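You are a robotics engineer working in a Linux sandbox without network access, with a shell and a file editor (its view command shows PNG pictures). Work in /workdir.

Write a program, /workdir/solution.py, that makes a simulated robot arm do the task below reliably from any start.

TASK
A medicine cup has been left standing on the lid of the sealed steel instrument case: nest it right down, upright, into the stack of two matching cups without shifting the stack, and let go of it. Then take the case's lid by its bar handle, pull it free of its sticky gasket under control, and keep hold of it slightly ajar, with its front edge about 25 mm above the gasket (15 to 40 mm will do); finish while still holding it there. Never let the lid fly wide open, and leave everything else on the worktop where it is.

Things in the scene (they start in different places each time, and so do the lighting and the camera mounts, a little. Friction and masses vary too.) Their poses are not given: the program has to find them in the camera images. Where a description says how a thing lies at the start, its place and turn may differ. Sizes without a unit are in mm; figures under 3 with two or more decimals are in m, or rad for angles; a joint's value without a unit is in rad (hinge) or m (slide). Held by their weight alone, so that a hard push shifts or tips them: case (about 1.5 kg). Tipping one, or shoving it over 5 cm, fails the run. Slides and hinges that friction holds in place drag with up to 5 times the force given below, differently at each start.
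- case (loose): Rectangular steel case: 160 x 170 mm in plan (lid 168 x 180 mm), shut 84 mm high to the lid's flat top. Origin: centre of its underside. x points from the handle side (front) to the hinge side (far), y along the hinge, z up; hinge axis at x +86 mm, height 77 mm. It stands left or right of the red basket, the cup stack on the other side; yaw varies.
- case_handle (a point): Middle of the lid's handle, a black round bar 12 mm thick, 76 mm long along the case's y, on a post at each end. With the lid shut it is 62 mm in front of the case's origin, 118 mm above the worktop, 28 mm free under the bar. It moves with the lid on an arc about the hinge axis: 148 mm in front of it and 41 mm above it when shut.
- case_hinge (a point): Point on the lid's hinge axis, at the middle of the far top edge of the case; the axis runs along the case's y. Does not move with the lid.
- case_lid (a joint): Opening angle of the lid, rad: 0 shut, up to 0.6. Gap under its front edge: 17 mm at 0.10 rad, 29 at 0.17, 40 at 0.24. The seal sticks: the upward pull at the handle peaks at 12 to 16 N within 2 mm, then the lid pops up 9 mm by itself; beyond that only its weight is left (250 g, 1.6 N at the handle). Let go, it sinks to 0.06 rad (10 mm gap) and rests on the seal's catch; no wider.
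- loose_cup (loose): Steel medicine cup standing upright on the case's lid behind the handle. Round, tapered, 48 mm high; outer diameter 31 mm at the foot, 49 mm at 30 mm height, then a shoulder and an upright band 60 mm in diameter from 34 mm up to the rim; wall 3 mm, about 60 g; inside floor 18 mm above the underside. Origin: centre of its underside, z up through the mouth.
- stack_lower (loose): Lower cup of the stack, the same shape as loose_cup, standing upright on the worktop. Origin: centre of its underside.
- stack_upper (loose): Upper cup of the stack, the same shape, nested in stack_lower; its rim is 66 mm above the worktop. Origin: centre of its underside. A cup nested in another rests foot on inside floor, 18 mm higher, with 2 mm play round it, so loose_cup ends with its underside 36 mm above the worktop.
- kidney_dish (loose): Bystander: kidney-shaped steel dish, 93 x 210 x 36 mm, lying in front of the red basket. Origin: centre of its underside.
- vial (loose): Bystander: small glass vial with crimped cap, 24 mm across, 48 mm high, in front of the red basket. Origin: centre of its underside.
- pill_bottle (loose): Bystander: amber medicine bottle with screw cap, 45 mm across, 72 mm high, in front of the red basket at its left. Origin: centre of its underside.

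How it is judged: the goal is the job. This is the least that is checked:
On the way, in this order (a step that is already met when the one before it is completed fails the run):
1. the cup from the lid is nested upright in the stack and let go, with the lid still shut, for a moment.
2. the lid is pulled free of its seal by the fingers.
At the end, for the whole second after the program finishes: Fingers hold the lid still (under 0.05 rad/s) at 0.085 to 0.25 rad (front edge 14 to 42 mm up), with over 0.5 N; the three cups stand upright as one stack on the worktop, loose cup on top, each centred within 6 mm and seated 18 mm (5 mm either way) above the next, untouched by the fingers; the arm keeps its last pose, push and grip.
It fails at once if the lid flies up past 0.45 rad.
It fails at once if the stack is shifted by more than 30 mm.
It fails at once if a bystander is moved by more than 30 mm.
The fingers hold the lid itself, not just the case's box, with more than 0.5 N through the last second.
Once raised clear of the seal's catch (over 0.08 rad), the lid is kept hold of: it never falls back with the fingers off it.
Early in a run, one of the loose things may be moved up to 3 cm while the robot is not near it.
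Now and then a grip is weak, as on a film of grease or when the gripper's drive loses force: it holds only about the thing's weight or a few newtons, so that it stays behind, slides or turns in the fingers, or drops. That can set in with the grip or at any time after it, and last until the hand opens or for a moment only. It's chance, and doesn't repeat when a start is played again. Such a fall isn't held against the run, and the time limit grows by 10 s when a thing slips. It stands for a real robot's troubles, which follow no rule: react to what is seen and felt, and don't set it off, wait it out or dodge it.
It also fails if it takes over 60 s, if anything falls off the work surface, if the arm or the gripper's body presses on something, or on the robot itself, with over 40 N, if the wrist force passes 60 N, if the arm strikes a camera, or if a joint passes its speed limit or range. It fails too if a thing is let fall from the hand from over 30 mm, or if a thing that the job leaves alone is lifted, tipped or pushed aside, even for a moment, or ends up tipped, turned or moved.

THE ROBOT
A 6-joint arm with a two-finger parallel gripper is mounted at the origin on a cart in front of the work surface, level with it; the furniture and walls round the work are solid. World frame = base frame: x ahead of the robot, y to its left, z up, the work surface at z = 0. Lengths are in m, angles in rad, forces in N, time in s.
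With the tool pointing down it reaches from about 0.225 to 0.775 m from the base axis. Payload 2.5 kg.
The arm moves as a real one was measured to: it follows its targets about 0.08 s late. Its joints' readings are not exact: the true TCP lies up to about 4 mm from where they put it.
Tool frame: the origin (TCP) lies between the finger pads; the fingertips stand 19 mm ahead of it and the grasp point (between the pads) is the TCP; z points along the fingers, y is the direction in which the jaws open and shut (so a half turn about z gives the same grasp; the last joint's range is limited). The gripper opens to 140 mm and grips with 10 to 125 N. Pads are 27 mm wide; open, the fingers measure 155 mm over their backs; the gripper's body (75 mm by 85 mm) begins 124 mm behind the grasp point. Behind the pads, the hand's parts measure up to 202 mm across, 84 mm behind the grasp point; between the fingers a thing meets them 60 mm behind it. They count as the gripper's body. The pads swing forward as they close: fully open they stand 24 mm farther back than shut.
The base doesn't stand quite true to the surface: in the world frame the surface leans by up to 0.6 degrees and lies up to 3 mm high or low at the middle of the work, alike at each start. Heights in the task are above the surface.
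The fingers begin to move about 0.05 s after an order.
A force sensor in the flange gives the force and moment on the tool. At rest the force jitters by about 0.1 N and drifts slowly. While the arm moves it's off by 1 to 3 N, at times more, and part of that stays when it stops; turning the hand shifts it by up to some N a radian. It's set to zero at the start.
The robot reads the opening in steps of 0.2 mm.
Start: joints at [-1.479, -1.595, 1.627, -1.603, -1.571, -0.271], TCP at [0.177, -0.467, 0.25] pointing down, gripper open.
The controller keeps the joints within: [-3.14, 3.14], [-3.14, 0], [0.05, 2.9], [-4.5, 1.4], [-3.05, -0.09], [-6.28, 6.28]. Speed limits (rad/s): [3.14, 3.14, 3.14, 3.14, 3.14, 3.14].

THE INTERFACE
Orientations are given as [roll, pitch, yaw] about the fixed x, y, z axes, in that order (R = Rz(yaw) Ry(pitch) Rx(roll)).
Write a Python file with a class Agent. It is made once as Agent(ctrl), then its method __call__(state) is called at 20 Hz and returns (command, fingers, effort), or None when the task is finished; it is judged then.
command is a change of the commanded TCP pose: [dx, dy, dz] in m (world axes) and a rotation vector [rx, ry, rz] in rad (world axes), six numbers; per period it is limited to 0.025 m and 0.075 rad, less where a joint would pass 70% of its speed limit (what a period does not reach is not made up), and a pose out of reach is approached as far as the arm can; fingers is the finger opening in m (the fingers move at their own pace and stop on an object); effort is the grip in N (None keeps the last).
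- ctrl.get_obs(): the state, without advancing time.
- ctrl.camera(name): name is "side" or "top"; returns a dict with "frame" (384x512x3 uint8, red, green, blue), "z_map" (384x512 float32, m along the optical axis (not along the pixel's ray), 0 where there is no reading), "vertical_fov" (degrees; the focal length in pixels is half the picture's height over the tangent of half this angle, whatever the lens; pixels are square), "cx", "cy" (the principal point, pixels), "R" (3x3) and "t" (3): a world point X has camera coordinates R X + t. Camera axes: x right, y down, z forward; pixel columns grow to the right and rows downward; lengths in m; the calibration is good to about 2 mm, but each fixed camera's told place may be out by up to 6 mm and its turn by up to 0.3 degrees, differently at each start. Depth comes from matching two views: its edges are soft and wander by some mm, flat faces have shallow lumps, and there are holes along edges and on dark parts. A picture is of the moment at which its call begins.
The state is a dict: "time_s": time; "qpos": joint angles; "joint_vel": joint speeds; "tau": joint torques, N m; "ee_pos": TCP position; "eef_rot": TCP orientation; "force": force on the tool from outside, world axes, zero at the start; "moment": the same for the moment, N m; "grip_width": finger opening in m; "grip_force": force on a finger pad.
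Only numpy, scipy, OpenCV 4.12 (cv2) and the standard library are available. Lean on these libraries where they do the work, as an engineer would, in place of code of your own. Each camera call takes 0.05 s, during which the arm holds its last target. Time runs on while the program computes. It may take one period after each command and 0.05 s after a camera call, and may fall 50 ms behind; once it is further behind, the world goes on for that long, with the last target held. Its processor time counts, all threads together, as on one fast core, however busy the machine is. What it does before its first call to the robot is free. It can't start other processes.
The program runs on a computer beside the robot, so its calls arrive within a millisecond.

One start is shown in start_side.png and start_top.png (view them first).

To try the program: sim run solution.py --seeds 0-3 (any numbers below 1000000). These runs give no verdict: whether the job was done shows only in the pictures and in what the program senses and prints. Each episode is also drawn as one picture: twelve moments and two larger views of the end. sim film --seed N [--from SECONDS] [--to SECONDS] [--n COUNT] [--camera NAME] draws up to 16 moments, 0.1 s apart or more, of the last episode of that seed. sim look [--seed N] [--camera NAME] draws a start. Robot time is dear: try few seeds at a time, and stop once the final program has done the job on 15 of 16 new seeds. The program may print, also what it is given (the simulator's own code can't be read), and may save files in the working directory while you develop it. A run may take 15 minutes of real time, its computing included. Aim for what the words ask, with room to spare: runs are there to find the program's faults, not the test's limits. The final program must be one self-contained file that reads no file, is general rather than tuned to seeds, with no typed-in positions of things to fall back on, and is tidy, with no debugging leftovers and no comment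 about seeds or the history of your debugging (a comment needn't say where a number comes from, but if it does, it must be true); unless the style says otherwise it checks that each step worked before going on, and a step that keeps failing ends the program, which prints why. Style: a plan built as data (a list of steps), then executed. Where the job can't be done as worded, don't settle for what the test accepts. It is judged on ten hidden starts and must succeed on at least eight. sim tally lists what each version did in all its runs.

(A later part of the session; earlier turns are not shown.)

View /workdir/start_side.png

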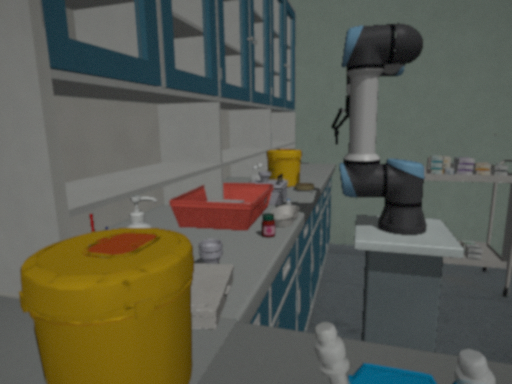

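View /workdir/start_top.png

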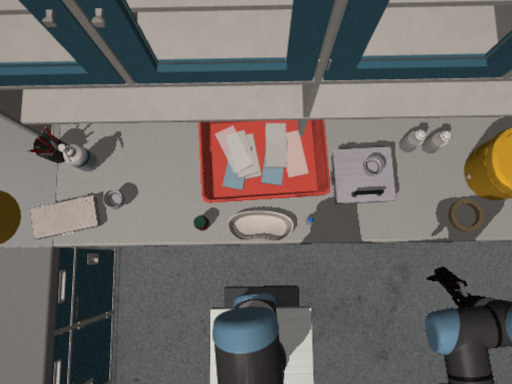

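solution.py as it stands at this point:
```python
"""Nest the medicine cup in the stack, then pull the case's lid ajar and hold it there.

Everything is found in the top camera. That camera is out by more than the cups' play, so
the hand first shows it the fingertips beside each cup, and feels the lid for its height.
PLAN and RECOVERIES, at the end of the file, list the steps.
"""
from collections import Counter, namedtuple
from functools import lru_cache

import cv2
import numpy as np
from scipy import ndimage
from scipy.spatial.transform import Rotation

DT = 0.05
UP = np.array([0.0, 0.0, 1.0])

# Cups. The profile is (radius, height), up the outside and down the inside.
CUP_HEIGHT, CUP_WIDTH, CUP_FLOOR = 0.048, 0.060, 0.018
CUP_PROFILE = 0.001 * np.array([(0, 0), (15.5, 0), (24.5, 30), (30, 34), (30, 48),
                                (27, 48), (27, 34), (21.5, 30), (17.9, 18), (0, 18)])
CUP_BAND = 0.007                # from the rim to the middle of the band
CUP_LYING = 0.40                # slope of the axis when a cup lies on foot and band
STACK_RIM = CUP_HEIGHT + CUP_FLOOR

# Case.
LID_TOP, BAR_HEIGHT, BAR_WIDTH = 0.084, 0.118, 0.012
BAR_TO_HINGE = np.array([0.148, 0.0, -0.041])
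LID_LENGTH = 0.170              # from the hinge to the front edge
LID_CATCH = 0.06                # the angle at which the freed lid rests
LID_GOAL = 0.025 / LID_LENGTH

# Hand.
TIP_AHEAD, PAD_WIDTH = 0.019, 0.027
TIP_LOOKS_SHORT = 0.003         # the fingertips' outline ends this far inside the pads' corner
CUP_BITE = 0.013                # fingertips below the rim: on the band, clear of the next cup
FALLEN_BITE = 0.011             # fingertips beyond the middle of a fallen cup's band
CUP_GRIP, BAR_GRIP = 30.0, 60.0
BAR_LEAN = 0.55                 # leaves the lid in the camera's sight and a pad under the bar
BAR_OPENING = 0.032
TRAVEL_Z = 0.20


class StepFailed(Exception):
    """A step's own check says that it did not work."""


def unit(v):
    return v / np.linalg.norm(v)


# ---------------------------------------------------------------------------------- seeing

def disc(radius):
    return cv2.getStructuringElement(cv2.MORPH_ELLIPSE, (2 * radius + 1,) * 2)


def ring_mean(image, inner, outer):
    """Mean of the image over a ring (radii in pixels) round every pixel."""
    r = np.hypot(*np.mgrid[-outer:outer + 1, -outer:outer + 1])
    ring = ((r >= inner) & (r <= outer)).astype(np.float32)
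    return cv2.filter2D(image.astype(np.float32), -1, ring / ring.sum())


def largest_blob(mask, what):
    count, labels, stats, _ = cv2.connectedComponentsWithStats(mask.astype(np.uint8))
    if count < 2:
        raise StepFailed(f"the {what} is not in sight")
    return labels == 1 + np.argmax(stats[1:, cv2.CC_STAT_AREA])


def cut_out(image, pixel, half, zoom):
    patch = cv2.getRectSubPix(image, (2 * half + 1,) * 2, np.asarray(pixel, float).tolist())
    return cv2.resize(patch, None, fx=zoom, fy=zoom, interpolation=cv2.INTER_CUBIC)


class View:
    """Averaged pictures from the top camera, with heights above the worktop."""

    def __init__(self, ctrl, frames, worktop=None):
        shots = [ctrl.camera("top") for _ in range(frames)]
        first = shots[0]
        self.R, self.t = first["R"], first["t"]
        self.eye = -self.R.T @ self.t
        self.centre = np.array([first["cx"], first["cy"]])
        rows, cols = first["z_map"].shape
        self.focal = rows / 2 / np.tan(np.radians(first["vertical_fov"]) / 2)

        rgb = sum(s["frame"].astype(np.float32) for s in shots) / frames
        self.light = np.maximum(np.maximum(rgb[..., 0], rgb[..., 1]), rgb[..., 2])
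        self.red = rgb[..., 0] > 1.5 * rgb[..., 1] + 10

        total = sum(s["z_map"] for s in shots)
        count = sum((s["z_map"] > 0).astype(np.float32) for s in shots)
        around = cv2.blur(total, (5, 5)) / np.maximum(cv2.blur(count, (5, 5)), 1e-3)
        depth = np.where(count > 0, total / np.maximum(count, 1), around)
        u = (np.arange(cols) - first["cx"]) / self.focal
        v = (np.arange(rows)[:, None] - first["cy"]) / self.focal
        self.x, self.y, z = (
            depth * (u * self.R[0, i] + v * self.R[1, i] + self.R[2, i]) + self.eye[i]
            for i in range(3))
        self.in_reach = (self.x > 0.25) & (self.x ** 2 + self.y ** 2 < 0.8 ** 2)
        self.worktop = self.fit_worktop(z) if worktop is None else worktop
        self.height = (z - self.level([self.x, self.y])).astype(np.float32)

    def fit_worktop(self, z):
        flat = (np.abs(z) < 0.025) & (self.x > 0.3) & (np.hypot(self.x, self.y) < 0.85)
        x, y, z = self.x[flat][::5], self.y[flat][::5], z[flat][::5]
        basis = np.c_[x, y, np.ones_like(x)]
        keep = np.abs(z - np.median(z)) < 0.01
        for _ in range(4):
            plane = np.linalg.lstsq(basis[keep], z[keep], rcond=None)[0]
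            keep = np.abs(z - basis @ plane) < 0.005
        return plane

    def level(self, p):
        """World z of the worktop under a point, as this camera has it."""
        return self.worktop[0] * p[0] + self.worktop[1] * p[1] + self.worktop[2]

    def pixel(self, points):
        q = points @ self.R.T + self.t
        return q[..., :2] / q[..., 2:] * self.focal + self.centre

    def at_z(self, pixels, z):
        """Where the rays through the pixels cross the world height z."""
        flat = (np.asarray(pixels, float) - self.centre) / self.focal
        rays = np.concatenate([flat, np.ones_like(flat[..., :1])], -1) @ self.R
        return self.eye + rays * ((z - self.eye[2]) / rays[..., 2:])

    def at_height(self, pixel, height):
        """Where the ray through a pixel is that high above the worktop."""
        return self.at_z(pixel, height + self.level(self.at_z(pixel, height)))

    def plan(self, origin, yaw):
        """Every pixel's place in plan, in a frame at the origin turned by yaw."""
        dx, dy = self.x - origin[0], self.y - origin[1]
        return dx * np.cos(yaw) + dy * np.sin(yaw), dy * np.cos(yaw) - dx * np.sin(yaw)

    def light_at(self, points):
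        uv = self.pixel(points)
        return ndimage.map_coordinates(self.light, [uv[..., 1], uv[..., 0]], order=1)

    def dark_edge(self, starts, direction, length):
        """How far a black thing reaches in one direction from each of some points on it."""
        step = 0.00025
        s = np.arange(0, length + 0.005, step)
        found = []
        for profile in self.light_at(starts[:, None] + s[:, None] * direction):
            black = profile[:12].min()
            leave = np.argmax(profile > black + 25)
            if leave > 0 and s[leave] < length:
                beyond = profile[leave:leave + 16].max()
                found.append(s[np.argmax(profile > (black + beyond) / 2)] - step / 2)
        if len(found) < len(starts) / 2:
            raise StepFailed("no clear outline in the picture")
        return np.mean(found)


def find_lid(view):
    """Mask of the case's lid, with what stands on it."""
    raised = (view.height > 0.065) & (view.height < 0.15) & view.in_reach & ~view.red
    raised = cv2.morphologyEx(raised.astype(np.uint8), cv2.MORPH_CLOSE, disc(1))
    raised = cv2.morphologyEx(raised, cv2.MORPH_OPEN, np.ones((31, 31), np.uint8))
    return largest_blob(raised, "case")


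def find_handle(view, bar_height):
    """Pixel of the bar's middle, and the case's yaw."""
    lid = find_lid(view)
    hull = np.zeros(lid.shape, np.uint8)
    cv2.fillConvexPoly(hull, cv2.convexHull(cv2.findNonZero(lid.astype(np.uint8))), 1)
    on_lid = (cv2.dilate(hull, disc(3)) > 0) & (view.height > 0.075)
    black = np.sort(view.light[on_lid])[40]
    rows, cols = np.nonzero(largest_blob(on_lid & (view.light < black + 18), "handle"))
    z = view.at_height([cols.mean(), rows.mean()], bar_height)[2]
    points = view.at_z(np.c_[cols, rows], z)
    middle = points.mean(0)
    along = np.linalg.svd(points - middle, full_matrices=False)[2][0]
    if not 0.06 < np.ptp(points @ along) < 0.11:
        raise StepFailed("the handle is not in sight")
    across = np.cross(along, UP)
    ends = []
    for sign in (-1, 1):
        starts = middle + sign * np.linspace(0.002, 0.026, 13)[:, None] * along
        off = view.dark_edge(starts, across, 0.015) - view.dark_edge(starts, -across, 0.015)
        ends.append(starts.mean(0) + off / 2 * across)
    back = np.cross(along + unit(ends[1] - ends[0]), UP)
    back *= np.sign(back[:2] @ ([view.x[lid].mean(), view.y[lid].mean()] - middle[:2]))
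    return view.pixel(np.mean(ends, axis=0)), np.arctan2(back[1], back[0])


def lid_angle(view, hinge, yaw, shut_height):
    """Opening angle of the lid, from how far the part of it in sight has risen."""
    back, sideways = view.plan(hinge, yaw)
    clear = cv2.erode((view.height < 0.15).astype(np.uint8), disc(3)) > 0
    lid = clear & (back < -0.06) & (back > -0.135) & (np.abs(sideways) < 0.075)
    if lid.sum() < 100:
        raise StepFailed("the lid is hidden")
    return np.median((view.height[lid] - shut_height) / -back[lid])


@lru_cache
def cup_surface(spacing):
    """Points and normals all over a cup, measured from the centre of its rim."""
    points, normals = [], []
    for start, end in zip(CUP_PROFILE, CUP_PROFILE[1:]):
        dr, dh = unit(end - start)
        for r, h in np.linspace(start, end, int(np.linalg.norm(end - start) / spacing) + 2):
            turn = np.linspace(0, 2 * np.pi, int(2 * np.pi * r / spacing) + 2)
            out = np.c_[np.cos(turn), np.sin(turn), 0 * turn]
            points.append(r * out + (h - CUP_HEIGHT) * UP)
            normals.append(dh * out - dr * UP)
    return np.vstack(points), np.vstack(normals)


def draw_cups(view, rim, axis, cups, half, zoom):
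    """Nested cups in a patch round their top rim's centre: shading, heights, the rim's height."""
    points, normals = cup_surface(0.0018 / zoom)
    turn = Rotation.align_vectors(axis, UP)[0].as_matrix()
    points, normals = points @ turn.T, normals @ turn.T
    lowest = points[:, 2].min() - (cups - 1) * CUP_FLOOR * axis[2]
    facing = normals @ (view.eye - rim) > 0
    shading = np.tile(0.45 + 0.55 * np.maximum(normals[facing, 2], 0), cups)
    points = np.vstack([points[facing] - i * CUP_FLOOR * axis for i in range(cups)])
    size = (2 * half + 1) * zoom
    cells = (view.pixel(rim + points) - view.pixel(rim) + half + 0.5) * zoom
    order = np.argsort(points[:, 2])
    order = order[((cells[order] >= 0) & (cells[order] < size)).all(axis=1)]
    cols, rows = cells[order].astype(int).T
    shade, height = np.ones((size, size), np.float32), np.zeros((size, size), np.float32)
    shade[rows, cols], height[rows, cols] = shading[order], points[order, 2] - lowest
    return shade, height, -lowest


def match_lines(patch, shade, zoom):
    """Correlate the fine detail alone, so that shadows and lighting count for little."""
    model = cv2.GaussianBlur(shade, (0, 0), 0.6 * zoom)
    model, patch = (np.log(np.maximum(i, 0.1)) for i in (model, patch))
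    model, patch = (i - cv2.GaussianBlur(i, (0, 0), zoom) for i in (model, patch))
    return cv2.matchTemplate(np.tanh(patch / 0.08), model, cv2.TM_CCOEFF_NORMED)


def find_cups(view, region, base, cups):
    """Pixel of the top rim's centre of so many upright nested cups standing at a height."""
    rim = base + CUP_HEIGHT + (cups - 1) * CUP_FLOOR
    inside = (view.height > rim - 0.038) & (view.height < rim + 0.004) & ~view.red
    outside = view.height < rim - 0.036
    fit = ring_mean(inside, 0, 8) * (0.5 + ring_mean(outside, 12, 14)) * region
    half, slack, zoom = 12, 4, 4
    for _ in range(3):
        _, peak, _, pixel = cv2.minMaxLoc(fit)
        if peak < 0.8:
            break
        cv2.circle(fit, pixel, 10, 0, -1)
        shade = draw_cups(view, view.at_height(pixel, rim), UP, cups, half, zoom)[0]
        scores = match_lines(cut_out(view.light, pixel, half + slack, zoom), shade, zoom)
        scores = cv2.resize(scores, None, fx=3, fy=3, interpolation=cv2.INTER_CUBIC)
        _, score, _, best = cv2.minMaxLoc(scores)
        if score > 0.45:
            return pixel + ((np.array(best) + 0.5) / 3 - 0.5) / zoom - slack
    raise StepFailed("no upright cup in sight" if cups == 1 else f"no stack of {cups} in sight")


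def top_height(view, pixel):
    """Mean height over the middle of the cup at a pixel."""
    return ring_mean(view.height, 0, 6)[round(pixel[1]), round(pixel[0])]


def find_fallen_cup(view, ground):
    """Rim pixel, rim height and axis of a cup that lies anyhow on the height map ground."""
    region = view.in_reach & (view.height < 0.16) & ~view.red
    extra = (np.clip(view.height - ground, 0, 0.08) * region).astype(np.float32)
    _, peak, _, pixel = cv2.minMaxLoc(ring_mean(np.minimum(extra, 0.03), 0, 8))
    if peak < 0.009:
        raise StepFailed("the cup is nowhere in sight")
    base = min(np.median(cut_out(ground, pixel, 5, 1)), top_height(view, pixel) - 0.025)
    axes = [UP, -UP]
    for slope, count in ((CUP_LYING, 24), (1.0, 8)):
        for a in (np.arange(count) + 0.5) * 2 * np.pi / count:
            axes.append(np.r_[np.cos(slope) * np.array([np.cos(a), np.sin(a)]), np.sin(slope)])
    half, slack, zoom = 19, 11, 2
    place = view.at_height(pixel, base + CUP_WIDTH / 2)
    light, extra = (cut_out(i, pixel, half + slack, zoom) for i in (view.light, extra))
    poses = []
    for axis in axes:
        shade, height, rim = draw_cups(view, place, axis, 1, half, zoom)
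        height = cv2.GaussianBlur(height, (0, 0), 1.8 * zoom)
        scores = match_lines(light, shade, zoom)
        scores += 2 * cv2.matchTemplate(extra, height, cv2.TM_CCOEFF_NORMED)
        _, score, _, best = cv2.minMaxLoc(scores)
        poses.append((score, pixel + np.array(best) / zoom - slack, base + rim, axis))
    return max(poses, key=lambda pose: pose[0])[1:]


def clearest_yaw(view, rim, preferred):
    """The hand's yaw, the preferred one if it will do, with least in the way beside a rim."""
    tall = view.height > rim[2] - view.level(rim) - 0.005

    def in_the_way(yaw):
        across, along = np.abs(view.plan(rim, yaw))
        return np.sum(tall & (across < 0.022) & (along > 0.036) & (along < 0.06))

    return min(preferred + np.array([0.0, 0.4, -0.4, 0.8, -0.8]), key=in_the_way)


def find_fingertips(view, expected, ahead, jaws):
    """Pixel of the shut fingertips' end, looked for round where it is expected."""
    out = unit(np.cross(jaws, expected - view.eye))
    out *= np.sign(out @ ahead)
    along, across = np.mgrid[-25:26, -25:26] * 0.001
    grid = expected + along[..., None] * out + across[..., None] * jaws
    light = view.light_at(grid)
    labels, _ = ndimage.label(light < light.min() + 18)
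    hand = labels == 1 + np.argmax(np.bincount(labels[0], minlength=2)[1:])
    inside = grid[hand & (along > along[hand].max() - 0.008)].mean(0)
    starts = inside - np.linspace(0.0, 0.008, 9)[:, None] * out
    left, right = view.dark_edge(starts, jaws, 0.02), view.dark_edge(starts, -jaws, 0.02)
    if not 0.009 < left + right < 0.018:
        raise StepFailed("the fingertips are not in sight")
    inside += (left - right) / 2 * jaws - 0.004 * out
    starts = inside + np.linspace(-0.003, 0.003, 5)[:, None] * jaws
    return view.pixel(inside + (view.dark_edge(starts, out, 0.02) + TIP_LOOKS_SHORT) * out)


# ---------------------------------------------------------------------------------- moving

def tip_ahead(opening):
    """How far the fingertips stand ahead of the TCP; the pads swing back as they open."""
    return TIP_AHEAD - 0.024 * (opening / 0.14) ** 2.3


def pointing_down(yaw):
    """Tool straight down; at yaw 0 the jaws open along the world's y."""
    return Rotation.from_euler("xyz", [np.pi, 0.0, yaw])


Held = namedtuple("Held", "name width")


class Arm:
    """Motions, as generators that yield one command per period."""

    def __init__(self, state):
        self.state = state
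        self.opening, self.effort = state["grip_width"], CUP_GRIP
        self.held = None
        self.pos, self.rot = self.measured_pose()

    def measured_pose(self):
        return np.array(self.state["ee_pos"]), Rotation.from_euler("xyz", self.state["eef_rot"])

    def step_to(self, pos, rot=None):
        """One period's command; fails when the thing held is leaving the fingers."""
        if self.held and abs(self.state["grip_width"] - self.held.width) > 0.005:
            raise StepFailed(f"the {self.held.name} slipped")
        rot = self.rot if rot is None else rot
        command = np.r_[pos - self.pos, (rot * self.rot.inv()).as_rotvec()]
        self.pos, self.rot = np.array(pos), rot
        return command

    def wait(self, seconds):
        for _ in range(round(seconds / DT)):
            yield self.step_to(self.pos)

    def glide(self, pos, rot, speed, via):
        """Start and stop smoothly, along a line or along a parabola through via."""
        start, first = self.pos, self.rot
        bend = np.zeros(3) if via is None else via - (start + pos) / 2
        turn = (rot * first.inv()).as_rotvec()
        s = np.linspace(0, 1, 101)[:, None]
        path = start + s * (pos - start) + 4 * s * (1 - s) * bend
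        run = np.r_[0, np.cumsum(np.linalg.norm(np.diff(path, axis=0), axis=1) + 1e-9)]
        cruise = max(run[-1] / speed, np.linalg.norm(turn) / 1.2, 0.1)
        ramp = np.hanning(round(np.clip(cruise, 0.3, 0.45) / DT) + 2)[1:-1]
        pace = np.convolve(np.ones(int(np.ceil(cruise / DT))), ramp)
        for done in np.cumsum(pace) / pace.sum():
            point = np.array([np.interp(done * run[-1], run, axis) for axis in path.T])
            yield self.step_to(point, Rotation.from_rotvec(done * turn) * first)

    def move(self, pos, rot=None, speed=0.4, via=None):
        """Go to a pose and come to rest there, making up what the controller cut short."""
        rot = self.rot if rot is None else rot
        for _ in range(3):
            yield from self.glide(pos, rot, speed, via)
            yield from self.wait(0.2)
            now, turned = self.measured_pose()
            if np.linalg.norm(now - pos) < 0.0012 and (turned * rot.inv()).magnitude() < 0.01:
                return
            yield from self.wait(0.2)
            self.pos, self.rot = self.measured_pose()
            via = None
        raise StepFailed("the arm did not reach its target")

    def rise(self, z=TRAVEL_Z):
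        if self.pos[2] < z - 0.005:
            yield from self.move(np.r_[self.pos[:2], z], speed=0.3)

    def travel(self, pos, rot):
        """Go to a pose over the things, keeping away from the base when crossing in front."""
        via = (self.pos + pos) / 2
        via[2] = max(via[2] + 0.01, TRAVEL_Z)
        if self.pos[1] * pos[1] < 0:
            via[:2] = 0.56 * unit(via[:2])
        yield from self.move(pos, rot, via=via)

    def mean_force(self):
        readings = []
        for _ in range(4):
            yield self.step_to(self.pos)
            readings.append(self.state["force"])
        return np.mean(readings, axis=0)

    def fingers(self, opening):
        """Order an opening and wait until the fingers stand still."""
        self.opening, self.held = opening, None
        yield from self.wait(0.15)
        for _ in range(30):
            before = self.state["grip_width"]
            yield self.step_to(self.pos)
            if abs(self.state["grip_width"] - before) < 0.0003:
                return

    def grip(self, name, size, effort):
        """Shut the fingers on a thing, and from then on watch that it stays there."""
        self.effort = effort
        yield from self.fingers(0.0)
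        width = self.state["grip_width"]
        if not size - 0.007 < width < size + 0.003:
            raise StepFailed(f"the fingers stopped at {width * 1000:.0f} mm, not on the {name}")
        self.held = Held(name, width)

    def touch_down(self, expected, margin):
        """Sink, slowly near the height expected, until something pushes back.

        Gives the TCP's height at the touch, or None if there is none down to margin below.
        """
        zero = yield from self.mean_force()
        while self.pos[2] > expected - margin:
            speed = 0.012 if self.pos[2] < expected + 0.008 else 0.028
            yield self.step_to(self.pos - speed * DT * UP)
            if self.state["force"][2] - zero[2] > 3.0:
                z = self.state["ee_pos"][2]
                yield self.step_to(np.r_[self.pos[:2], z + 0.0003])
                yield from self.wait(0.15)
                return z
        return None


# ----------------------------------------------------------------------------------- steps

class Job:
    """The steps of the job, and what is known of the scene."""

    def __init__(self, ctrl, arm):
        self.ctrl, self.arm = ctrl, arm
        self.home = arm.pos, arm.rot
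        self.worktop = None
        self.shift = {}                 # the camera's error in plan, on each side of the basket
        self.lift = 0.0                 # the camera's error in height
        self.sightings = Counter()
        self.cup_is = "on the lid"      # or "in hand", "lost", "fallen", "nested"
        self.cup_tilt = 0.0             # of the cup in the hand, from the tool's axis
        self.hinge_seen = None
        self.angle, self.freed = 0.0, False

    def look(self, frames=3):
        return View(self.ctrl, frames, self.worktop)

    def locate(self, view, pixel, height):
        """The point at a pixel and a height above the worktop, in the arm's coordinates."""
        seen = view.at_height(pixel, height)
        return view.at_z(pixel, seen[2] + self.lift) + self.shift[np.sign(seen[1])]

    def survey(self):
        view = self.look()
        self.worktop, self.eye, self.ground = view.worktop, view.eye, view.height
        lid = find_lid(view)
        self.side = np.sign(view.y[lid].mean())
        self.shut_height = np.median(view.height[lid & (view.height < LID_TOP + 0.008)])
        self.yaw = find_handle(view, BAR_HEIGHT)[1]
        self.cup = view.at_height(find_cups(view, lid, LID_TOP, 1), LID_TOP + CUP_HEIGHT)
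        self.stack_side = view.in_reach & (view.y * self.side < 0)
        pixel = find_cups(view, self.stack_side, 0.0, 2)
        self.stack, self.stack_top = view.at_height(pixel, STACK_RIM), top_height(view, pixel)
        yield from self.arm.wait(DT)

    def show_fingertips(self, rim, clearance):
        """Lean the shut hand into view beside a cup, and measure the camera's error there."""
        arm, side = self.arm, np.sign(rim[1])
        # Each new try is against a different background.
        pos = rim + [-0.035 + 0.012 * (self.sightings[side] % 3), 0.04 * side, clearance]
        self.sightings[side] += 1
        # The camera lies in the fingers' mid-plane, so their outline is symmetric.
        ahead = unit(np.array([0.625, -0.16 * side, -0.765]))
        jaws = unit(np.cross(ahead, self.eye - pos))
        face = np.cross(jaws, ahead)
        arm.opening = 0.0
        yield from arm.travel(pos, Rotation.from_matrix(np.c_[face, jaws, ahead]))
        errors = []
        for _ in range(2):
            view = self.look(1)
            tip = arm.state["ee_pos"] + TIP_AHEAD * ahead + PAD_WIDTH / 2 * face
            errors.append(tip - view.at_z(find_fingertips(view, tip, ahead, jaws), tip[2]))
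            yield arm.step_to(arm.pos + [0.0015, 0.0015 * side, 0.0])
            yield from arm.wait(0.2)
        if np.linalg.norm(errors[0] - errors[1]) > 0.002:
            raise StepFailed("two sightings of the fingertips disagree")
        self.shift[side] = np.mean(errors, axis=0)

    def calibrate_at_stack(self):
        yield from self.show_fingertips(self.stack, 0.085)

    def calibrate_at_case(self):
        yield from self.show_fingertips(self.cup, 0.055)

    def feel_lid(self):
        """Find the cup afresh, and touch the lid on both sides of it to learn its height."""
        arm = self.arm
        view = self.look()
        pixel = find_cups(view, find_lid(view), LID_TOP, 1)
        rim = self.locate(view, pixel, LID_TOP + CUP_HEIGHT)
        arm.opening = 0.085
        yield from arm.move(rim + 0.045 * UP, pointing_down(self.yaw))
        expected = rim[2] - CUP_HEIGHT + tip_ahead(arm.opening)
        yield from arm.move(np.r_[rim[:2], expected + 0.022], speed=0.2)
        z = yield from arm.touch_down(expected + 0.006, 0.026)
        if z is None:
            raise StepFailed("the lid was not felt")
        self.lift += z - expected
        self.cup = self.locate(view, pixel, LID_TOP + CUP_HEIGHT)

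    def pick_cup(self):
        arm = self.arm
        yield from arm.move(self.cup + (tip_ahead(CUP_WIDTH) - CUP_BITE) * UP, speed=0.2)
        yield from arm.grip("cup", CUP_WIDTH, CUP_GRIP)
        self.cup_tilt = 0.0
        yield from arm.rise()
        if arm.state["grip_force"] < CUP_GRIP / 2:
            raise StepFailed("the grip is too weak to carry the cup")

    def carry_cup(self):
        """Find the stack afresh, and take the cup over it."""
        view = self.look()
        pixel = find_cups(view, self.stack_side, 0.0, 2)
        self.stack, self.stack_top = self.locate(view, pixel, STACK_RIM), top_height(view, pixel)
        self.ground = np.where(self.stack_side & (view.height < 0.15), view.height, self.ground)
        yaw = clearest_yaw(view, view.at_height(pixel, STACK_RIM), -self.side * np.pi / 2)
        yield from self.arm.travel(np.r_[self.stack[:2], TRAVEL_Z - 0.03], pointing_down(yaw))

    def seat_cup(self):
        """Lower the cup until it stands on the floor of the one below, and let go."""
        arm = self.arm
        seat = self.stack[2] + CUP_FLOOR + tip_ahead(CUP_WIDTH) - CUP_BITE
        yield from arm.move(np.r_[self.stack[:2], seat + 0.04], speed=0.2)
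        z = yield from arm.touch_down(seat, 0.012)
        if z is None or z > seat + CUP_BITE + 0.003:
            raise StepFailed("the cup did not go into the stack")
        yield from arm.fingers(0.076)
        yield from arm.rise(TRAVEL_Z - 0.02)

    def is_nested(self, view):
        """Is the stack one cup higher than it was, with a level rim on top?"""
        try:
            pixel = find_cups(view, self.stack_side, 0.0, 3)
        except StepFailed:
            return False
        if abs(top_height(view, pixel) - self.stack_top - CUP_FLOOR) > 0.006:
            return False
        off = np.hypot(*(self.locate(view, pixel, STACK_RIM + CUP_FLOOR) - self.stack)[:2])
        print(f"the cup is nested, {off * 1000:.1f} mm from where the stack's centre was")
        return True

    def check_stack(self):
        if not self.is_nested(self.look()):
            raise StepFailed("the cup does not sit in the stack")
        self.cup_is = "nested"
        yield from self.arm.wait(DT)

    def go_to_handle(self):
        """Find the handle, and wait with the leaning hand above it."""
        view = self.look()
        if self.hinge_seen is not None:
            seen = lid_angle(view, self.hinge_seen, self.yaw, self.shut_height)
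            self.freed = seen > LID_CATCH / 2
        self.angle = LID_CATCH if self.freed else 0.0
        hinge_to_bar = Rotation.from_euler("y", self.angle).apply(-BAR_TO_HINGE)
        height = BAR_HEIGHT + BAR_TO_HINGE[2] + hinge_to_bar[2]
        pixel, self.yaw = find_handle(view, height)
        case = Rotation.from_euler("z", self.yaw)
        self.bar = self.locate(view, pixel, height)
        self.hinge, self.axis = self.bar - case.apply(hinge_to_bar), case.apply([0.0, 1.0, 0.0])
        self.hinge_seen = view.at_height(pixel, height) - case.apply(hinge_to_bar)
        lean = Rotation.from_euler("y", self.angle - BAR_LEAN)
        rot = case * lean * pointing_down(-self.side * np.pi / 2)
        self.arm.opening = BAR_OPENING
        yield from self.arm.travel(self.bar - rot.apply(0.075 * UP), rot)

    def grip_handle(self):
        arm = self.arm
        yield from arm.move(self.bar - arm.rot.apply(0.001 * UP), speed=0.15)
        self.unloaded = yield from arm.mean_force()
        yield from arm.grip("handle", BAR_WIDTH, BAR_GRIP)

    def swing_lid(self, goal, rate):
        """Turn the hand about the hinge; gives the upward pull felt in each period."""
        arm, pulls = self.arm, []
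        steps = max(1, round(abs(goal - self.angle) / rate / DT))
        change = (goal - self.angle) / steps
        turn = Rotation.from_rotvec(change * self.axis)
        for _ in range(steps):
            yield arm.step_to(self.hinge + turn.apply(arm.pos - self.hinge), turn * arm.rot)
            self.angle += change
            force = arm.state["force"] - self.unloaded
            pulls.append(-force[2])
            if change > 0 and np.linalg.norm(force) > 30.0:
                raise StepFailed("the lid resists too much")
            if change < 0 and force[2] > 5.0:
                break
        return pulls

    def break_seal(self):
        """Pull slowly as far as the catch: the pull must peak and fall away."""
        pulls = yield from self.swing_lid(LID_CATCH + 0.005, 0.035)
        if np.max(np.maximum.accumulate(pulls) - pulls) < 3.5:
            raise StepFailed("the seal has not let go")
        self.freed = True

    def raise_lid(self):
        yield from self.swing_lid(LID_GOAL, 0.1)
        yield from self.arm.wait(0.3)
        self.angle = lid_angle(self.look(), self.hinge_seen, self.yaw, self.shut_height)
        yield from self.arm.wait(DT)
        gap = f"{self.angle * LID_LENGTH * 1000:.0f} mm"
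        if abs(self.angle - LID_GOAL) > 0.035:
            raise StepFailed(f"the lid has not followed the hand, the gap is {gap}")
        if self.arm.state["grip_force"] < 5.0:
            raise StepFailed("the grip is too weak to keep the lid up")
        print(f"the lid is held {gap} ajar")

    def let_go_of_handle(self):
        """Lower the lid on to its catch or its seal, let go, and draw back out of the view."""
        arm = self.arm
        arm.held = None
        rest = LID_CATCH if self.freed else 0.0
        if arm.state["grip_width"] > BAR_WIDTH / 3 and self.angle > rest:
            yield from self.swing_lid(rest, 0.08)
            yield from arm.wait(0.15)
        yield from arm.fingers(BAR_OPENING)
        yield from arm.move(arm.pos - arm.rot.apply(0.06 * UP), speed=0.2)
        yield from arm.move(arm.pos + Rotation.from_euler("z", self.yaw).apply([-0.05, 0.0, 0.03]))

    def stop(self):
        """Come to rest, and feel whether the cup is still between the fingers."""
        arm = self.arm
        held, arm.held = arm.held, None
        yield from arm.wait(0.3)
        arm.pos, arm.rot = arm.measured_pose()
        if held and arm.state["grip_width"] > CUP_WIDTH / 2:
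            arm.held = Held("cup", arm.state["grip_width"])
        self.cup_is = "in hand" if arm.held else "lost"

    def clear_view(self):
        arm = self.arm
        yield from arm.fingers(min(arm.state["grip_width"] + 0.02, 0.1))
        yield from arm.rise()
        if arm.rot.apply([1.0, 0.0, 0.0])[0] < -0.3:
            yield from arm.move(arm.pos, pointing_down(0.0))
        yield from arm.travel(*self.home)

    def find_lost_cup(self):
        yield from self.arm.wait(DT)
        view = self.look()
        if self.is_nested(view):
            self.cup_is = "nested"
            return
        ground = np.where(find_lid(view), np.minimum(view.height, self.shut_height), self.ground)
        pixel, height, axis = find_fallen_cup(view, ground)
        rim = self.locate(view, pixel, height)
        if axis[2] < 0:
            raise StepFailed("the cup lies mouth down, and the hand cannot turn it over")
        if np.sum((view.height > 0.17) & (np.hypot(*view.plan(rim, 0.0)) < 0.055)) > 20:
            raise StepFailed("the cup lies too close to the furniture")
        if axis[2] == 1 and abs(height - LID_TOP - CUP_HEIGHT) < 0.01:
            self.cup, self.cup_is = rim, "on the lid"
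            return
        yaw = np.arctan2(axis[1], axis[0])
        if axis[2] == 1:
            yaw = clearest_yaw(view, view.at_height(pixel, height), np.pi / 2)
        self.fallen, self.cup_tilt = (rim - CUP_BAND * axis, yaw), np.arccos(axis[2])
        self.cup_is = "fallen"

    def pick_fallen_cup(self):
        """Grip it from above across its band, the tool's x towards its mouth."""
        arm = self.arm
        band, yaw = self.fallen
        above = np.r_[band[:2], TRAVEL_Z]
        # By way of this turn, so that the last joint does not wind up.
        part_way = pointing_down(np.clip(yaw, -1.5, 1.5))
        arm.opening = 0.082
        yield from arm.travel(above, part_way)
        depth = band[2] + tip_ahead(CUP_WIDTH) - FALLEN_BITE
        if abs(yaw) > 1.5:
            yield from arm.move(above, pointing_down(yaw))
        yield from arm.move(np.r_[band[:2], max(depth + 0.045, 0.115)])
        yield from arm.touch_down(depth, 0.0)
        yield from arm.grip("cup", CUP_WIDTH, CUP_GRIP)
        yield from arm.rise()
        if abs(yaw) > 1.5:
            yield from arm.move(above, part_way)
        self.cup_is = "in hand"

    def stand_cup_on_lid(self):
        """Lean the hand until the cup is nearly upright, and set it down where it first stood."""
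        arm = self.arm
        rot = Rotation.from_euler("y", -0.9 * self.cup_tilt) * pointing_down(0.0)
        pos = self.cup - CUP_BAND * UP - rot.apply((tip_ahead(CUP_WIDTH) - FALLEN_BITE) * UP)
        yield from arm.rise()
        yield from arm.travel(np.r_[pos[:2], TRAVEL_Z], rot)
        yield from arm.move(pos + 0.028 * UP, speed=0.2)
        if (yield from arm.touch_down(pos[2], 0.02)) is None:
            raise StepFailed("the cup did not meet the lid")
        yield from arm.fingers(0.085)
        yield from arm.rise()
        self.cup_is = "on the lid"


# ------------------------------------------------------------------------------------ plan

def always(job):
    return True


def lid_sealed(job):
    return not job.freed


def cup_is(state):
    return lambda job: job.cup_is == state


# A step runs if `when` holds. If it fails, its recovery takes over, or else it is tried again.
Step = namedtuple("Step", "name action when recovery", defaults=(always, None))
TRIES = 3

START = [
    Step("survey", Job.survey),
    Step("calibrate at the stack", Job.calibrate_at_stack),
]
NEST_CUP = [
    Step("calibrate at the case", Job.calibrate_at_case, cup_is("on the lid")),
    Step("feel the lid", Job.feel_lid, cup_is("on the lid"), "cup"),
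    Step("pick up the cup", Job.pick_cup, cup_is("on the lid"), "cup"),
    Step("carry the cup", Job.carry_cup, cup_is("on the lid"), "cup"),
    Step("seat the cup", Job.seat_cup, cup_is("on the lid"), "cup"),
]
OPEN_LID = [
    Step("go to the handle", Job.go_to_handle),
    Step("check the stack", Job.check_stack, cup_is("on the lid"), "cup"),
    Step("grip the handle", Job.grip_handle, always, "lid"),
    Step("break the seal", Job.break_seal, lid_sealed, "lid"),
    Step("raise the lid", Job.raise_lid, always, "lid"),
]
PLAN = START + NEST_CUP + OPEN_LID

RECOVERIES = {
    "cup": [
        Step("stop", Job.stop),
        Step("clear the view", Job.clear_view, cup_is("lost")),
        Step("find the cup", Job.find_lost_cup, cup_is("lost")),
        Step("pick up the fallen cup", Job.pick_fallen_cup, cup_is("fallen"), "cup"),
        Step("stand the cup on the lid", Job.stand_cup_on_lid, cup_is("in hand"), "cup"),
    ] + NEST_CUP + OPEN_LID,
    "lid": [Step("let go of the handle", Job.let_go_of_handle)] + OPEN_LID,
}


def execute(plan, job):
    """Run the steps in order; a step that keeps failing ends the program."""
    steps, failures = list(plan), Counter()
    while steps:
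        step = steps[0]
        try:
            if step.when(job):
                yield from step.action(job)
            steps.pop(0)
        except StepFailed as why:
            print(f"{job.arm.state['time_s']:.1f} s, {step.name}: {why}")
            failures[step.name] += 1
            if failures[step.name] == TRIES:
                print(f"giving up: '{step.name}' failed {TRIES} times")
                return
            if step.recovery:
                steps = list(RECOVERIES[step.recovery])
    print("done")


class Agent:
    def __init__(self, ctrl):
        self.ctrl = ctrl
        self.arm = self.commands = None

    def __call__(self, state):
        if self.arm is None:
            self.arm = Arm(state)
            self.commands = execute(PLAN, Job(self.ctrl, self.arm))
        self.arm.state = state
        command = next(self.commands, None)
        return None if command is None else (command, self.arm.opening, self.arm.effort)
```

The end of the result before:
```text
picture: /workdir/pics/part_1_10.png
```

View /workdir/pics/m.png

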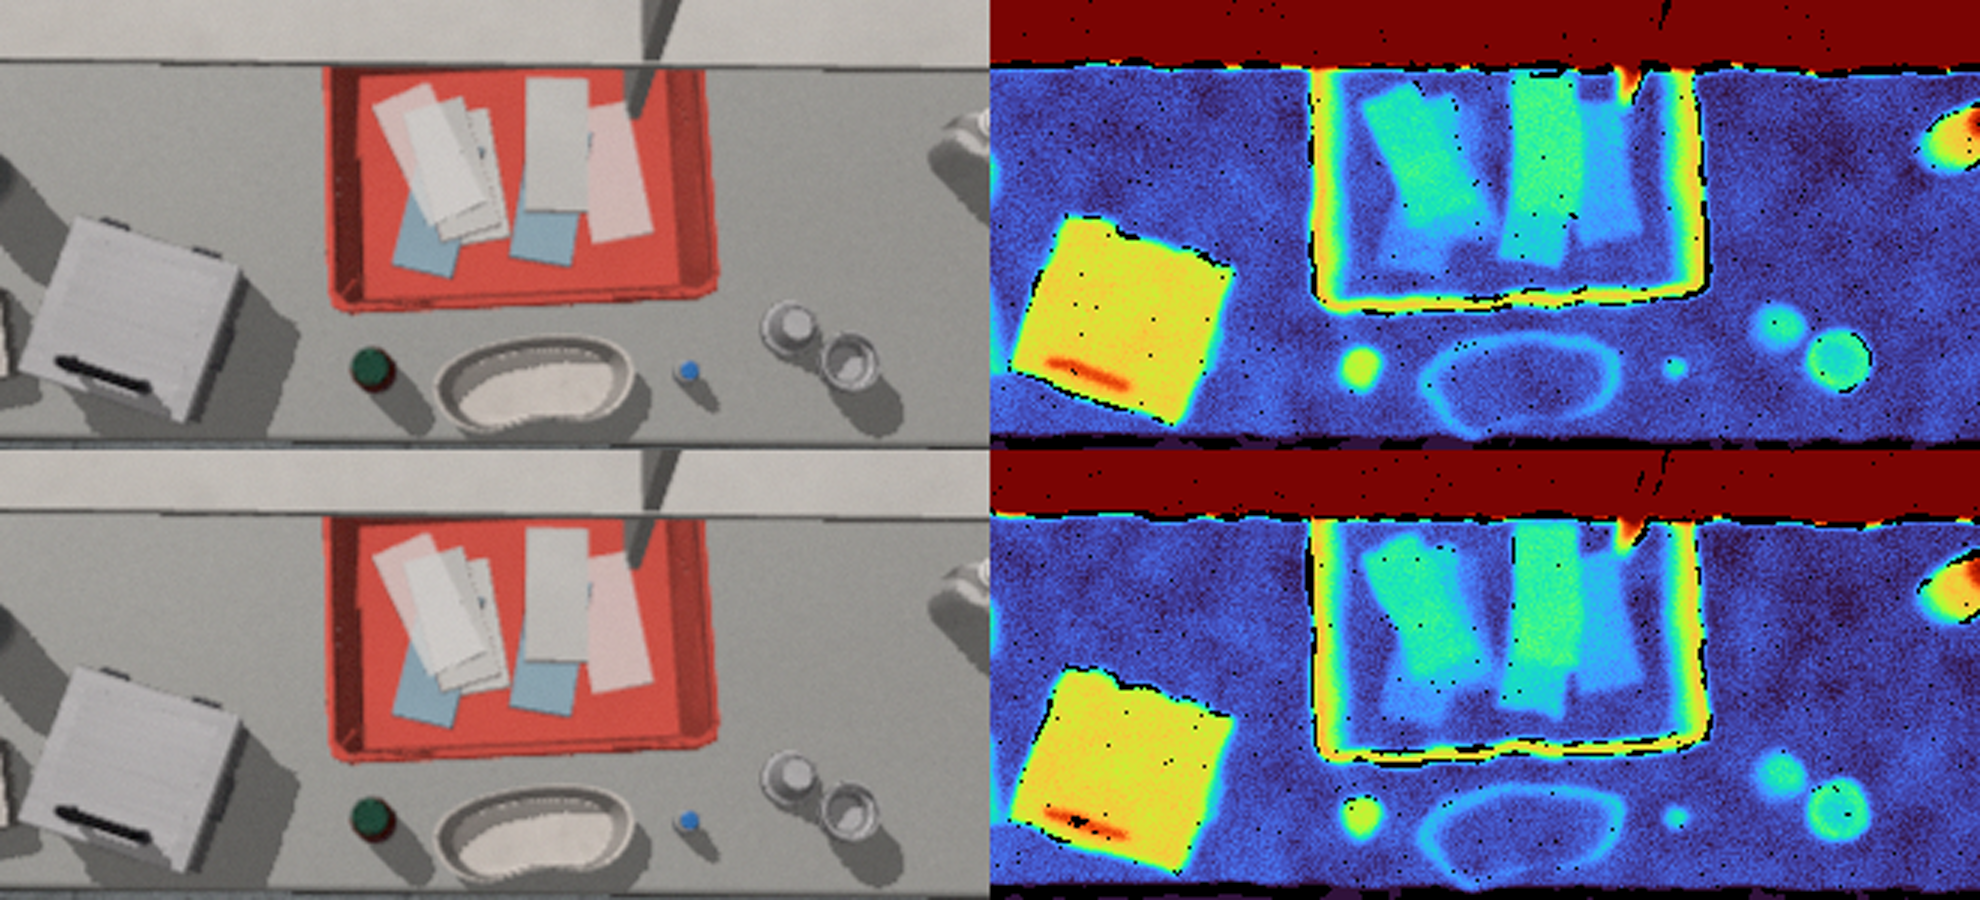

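```bash
cd /workdir; python3 - <<'E'
s=open('solution.py').read()
a=s.index('def clearest_yaw'); b=s.index('def find_fingertips')
s=s[:a]+'''def clearest_yaw(view, centre, preferred, spread):
    """The hand's yaw, near the preferred one, with least in the way on both sides of a cup."""
    tall = view.height > max(centre[2] - view.level(centre) - 0.005, 0.045)

    def in_the_way(turn):
        across, along = np.abs(view.plan(centre, preferred + turn))
        return np.sum(tall & (across < 0.02) & (along > 0.036) & (along < 0.058)) + 10 * abs(turn)

    return preferred + min(np.linspace(-spread, spread, 9), key=in_the_way)


'''+s[b:]
s=s.replace("view.at_height(pixel, STACK_RIM), -self.side * np.pi / 2)\n","view.at_height(pixel, STACK_RIM), -self.side * np.pi / 2, 0.8)\n")
a=s.index("        rim = self.locate(view, pixel, height)\n        if axis[2] < 0"); b=s.index("    def stand_cup_on_lid")
s=s[:a]+'''        band = self.locate(view, pixel, height) - CUP_BAND * axis
        seen = view.at_height(pixel, height) - CUP_BAND * axis
        tallest = np.sort(view.height[np.hypot(*view.plan(seen, 0.0)) < 0.06])[-15]
        if axis[2] < 0:
            raise StepFailed("the cup lies mouth down, and the hand cannot turn it over")
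        if tallest > TRAVEL_Z - 0.035:
            raise StepFailed("the cup lies too close to something tall")
        if axis[2] == 1 and abs(height - LID_TOP - CUP_HEIGHT) < 0.01:
            self.cup, self.cup_is = band + CUP_BAND * UP, "on the lid"
            return
        if axis[2] == 1:
            yaw = clearest_yaw(view, seen, 0.0, 1.4)
        else:
            yaw = clearest_yaw(view, seen, np.arctan2(axis[1], axis[0]), 0.6)
        self.fallen = band, np.angle(np.exp(1j * yaw)), tallest + 0.035
        self.cup_tilt, self.cup_is = np.arccos(axis[2]), "fallen"

    def pick_fallen_cup(self):
        """Grip it from above across its band, the tool's x towards its mouth."""
        arm = self.arm
        band, yaw, free_z = self.fallen
        above = np.r_[band[:2], TRAVEL_Z]
        # By way of this turn, so that the last joint does not wind up.
        part_way = pointing_down(np.clip(yaw, -1.5, 1.5))
        arm.opening = 0.078
        yield from arm.travel(above, part_way)
        if abs(yaw) > 1.5:
            yield from arm.move(above, pointing_down(yaw))
        yield from arm.move(np.r_[band[:2], free_z])
        depth = band[2] + tip_ahead(CUP_WIDTH) - FALLEN_BITE
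        # The pads swing down as they shut, so they must not shut where they have touched.
        if (yield from arm.touch_down(depth - 0.007, 0.0)) is not None:
            raise StepFailed("something is in the fingers' way")
        yield from arm.move(np.r_[band[:2], depth])
        yield from arm.grip("cup", CUP_WIDTH, CUP_GRIP)
        yield from arm.rise()
        if abs(yaw) > 1.5:
            yield from arm.move(above, part_way)
        self.cup_is = "in hand"

'''+s[b:]
s=s.replace("else 0.028\n","else 0.024\n")
s=s.replace('''        yield from arm.fingers(min(arm.state["grip_width"] + 0.02, 0.1))
''','''        if arm.opening == 0.0:
            yield from arm.fingers(arm.state["grip_width"] + 0.015)
''')
open('solution.py','w').write(s)
E
mk(){ (cat solution.py dev_tail.py inj_tr.py; echo "DROP_AT=$1"; cat inj_drop.py) > devd.py; }; mk 0.12; sim run devd.py --seeds 10; mk 0.3;  sim run devd.py --seeds 12
```

```text
seed 10: stopped at 60.00 s: out of time (60.0 s, 0.68 s of it while the program computed)
  peaks (forces smoothed over 0.04 s; joint_speed as a share of its limit): {'wrist_N': 47.17, 'joint_speed': 0.55}
  printed:
    INJECT [0.53805149 0.2334194  0.20348073]
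    13.7 s, carry the cup: the cup slipped
    FALLEN [0.545 0.189 0.041] 0.035 [-0.12 -0.91  0.39]
    36.8 s, feel the lid: no upright cup in sight
    FALLEN [0.527 0.387 0.124] 0.116 [0.73 0.56 0.39]
    56.1 s, feel the lid: no upright cup in sight
seed 10 drawn, picture: /workdir/pics/film_25_10.png
1 run
seed 12: ran (42.68 s, 1.03 s of it while the program computed)
  peaks (forces smoothed over 0.04 s; joint_speed as a share of its limit): {'wrist_N': 11.87, 'joint_speed': 0.59}
  printed:
    INJECT [ 0.54946205 -0.10724939  0.20082183]
    13.8 s, carry the cup: the cup slipped
    FALLEN [ 0.408 -0.345  0.102] 0.108 [-0.35  0.85  0.39]
    25.0 s, pick up the fallen cup: the fingers stopped at 15 mm, not on the cup
    FALLEN [ 0.419 -0.399  0.096] 0.104 [ 0.91 -0.12  0.39]
    37.0 s, pick up the fallen cup: the fingers stopped at 11 mm, not on the cup
    FALLEN [ 0.354 -0.439 -0.039] -0.032 [-0. -0. -1.]
    40.3 s, find the cup: the cup lies mouth down, and the hand cannot turn it over
    FALLEN [ 0.356 -0.47  -0.148] -0.141 [-0. -0. -1.]
    40.7 s, find the cup: the cup lies mouth down, and the hand cannot turn it over
    FALLEN [ 0.356 -0.477 -0.171] -0.164 [-0. -0. -1.]
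    41.0 s, find the cup: the cup lies mouth down, and the hand cannot turn it over
    giving up: 'find the cup' failed 3 times
    /workdir/data/r_0.5205.pkl
seed 12 drawn, picture: /workdir/pics/film_26_12.png
1 run
```

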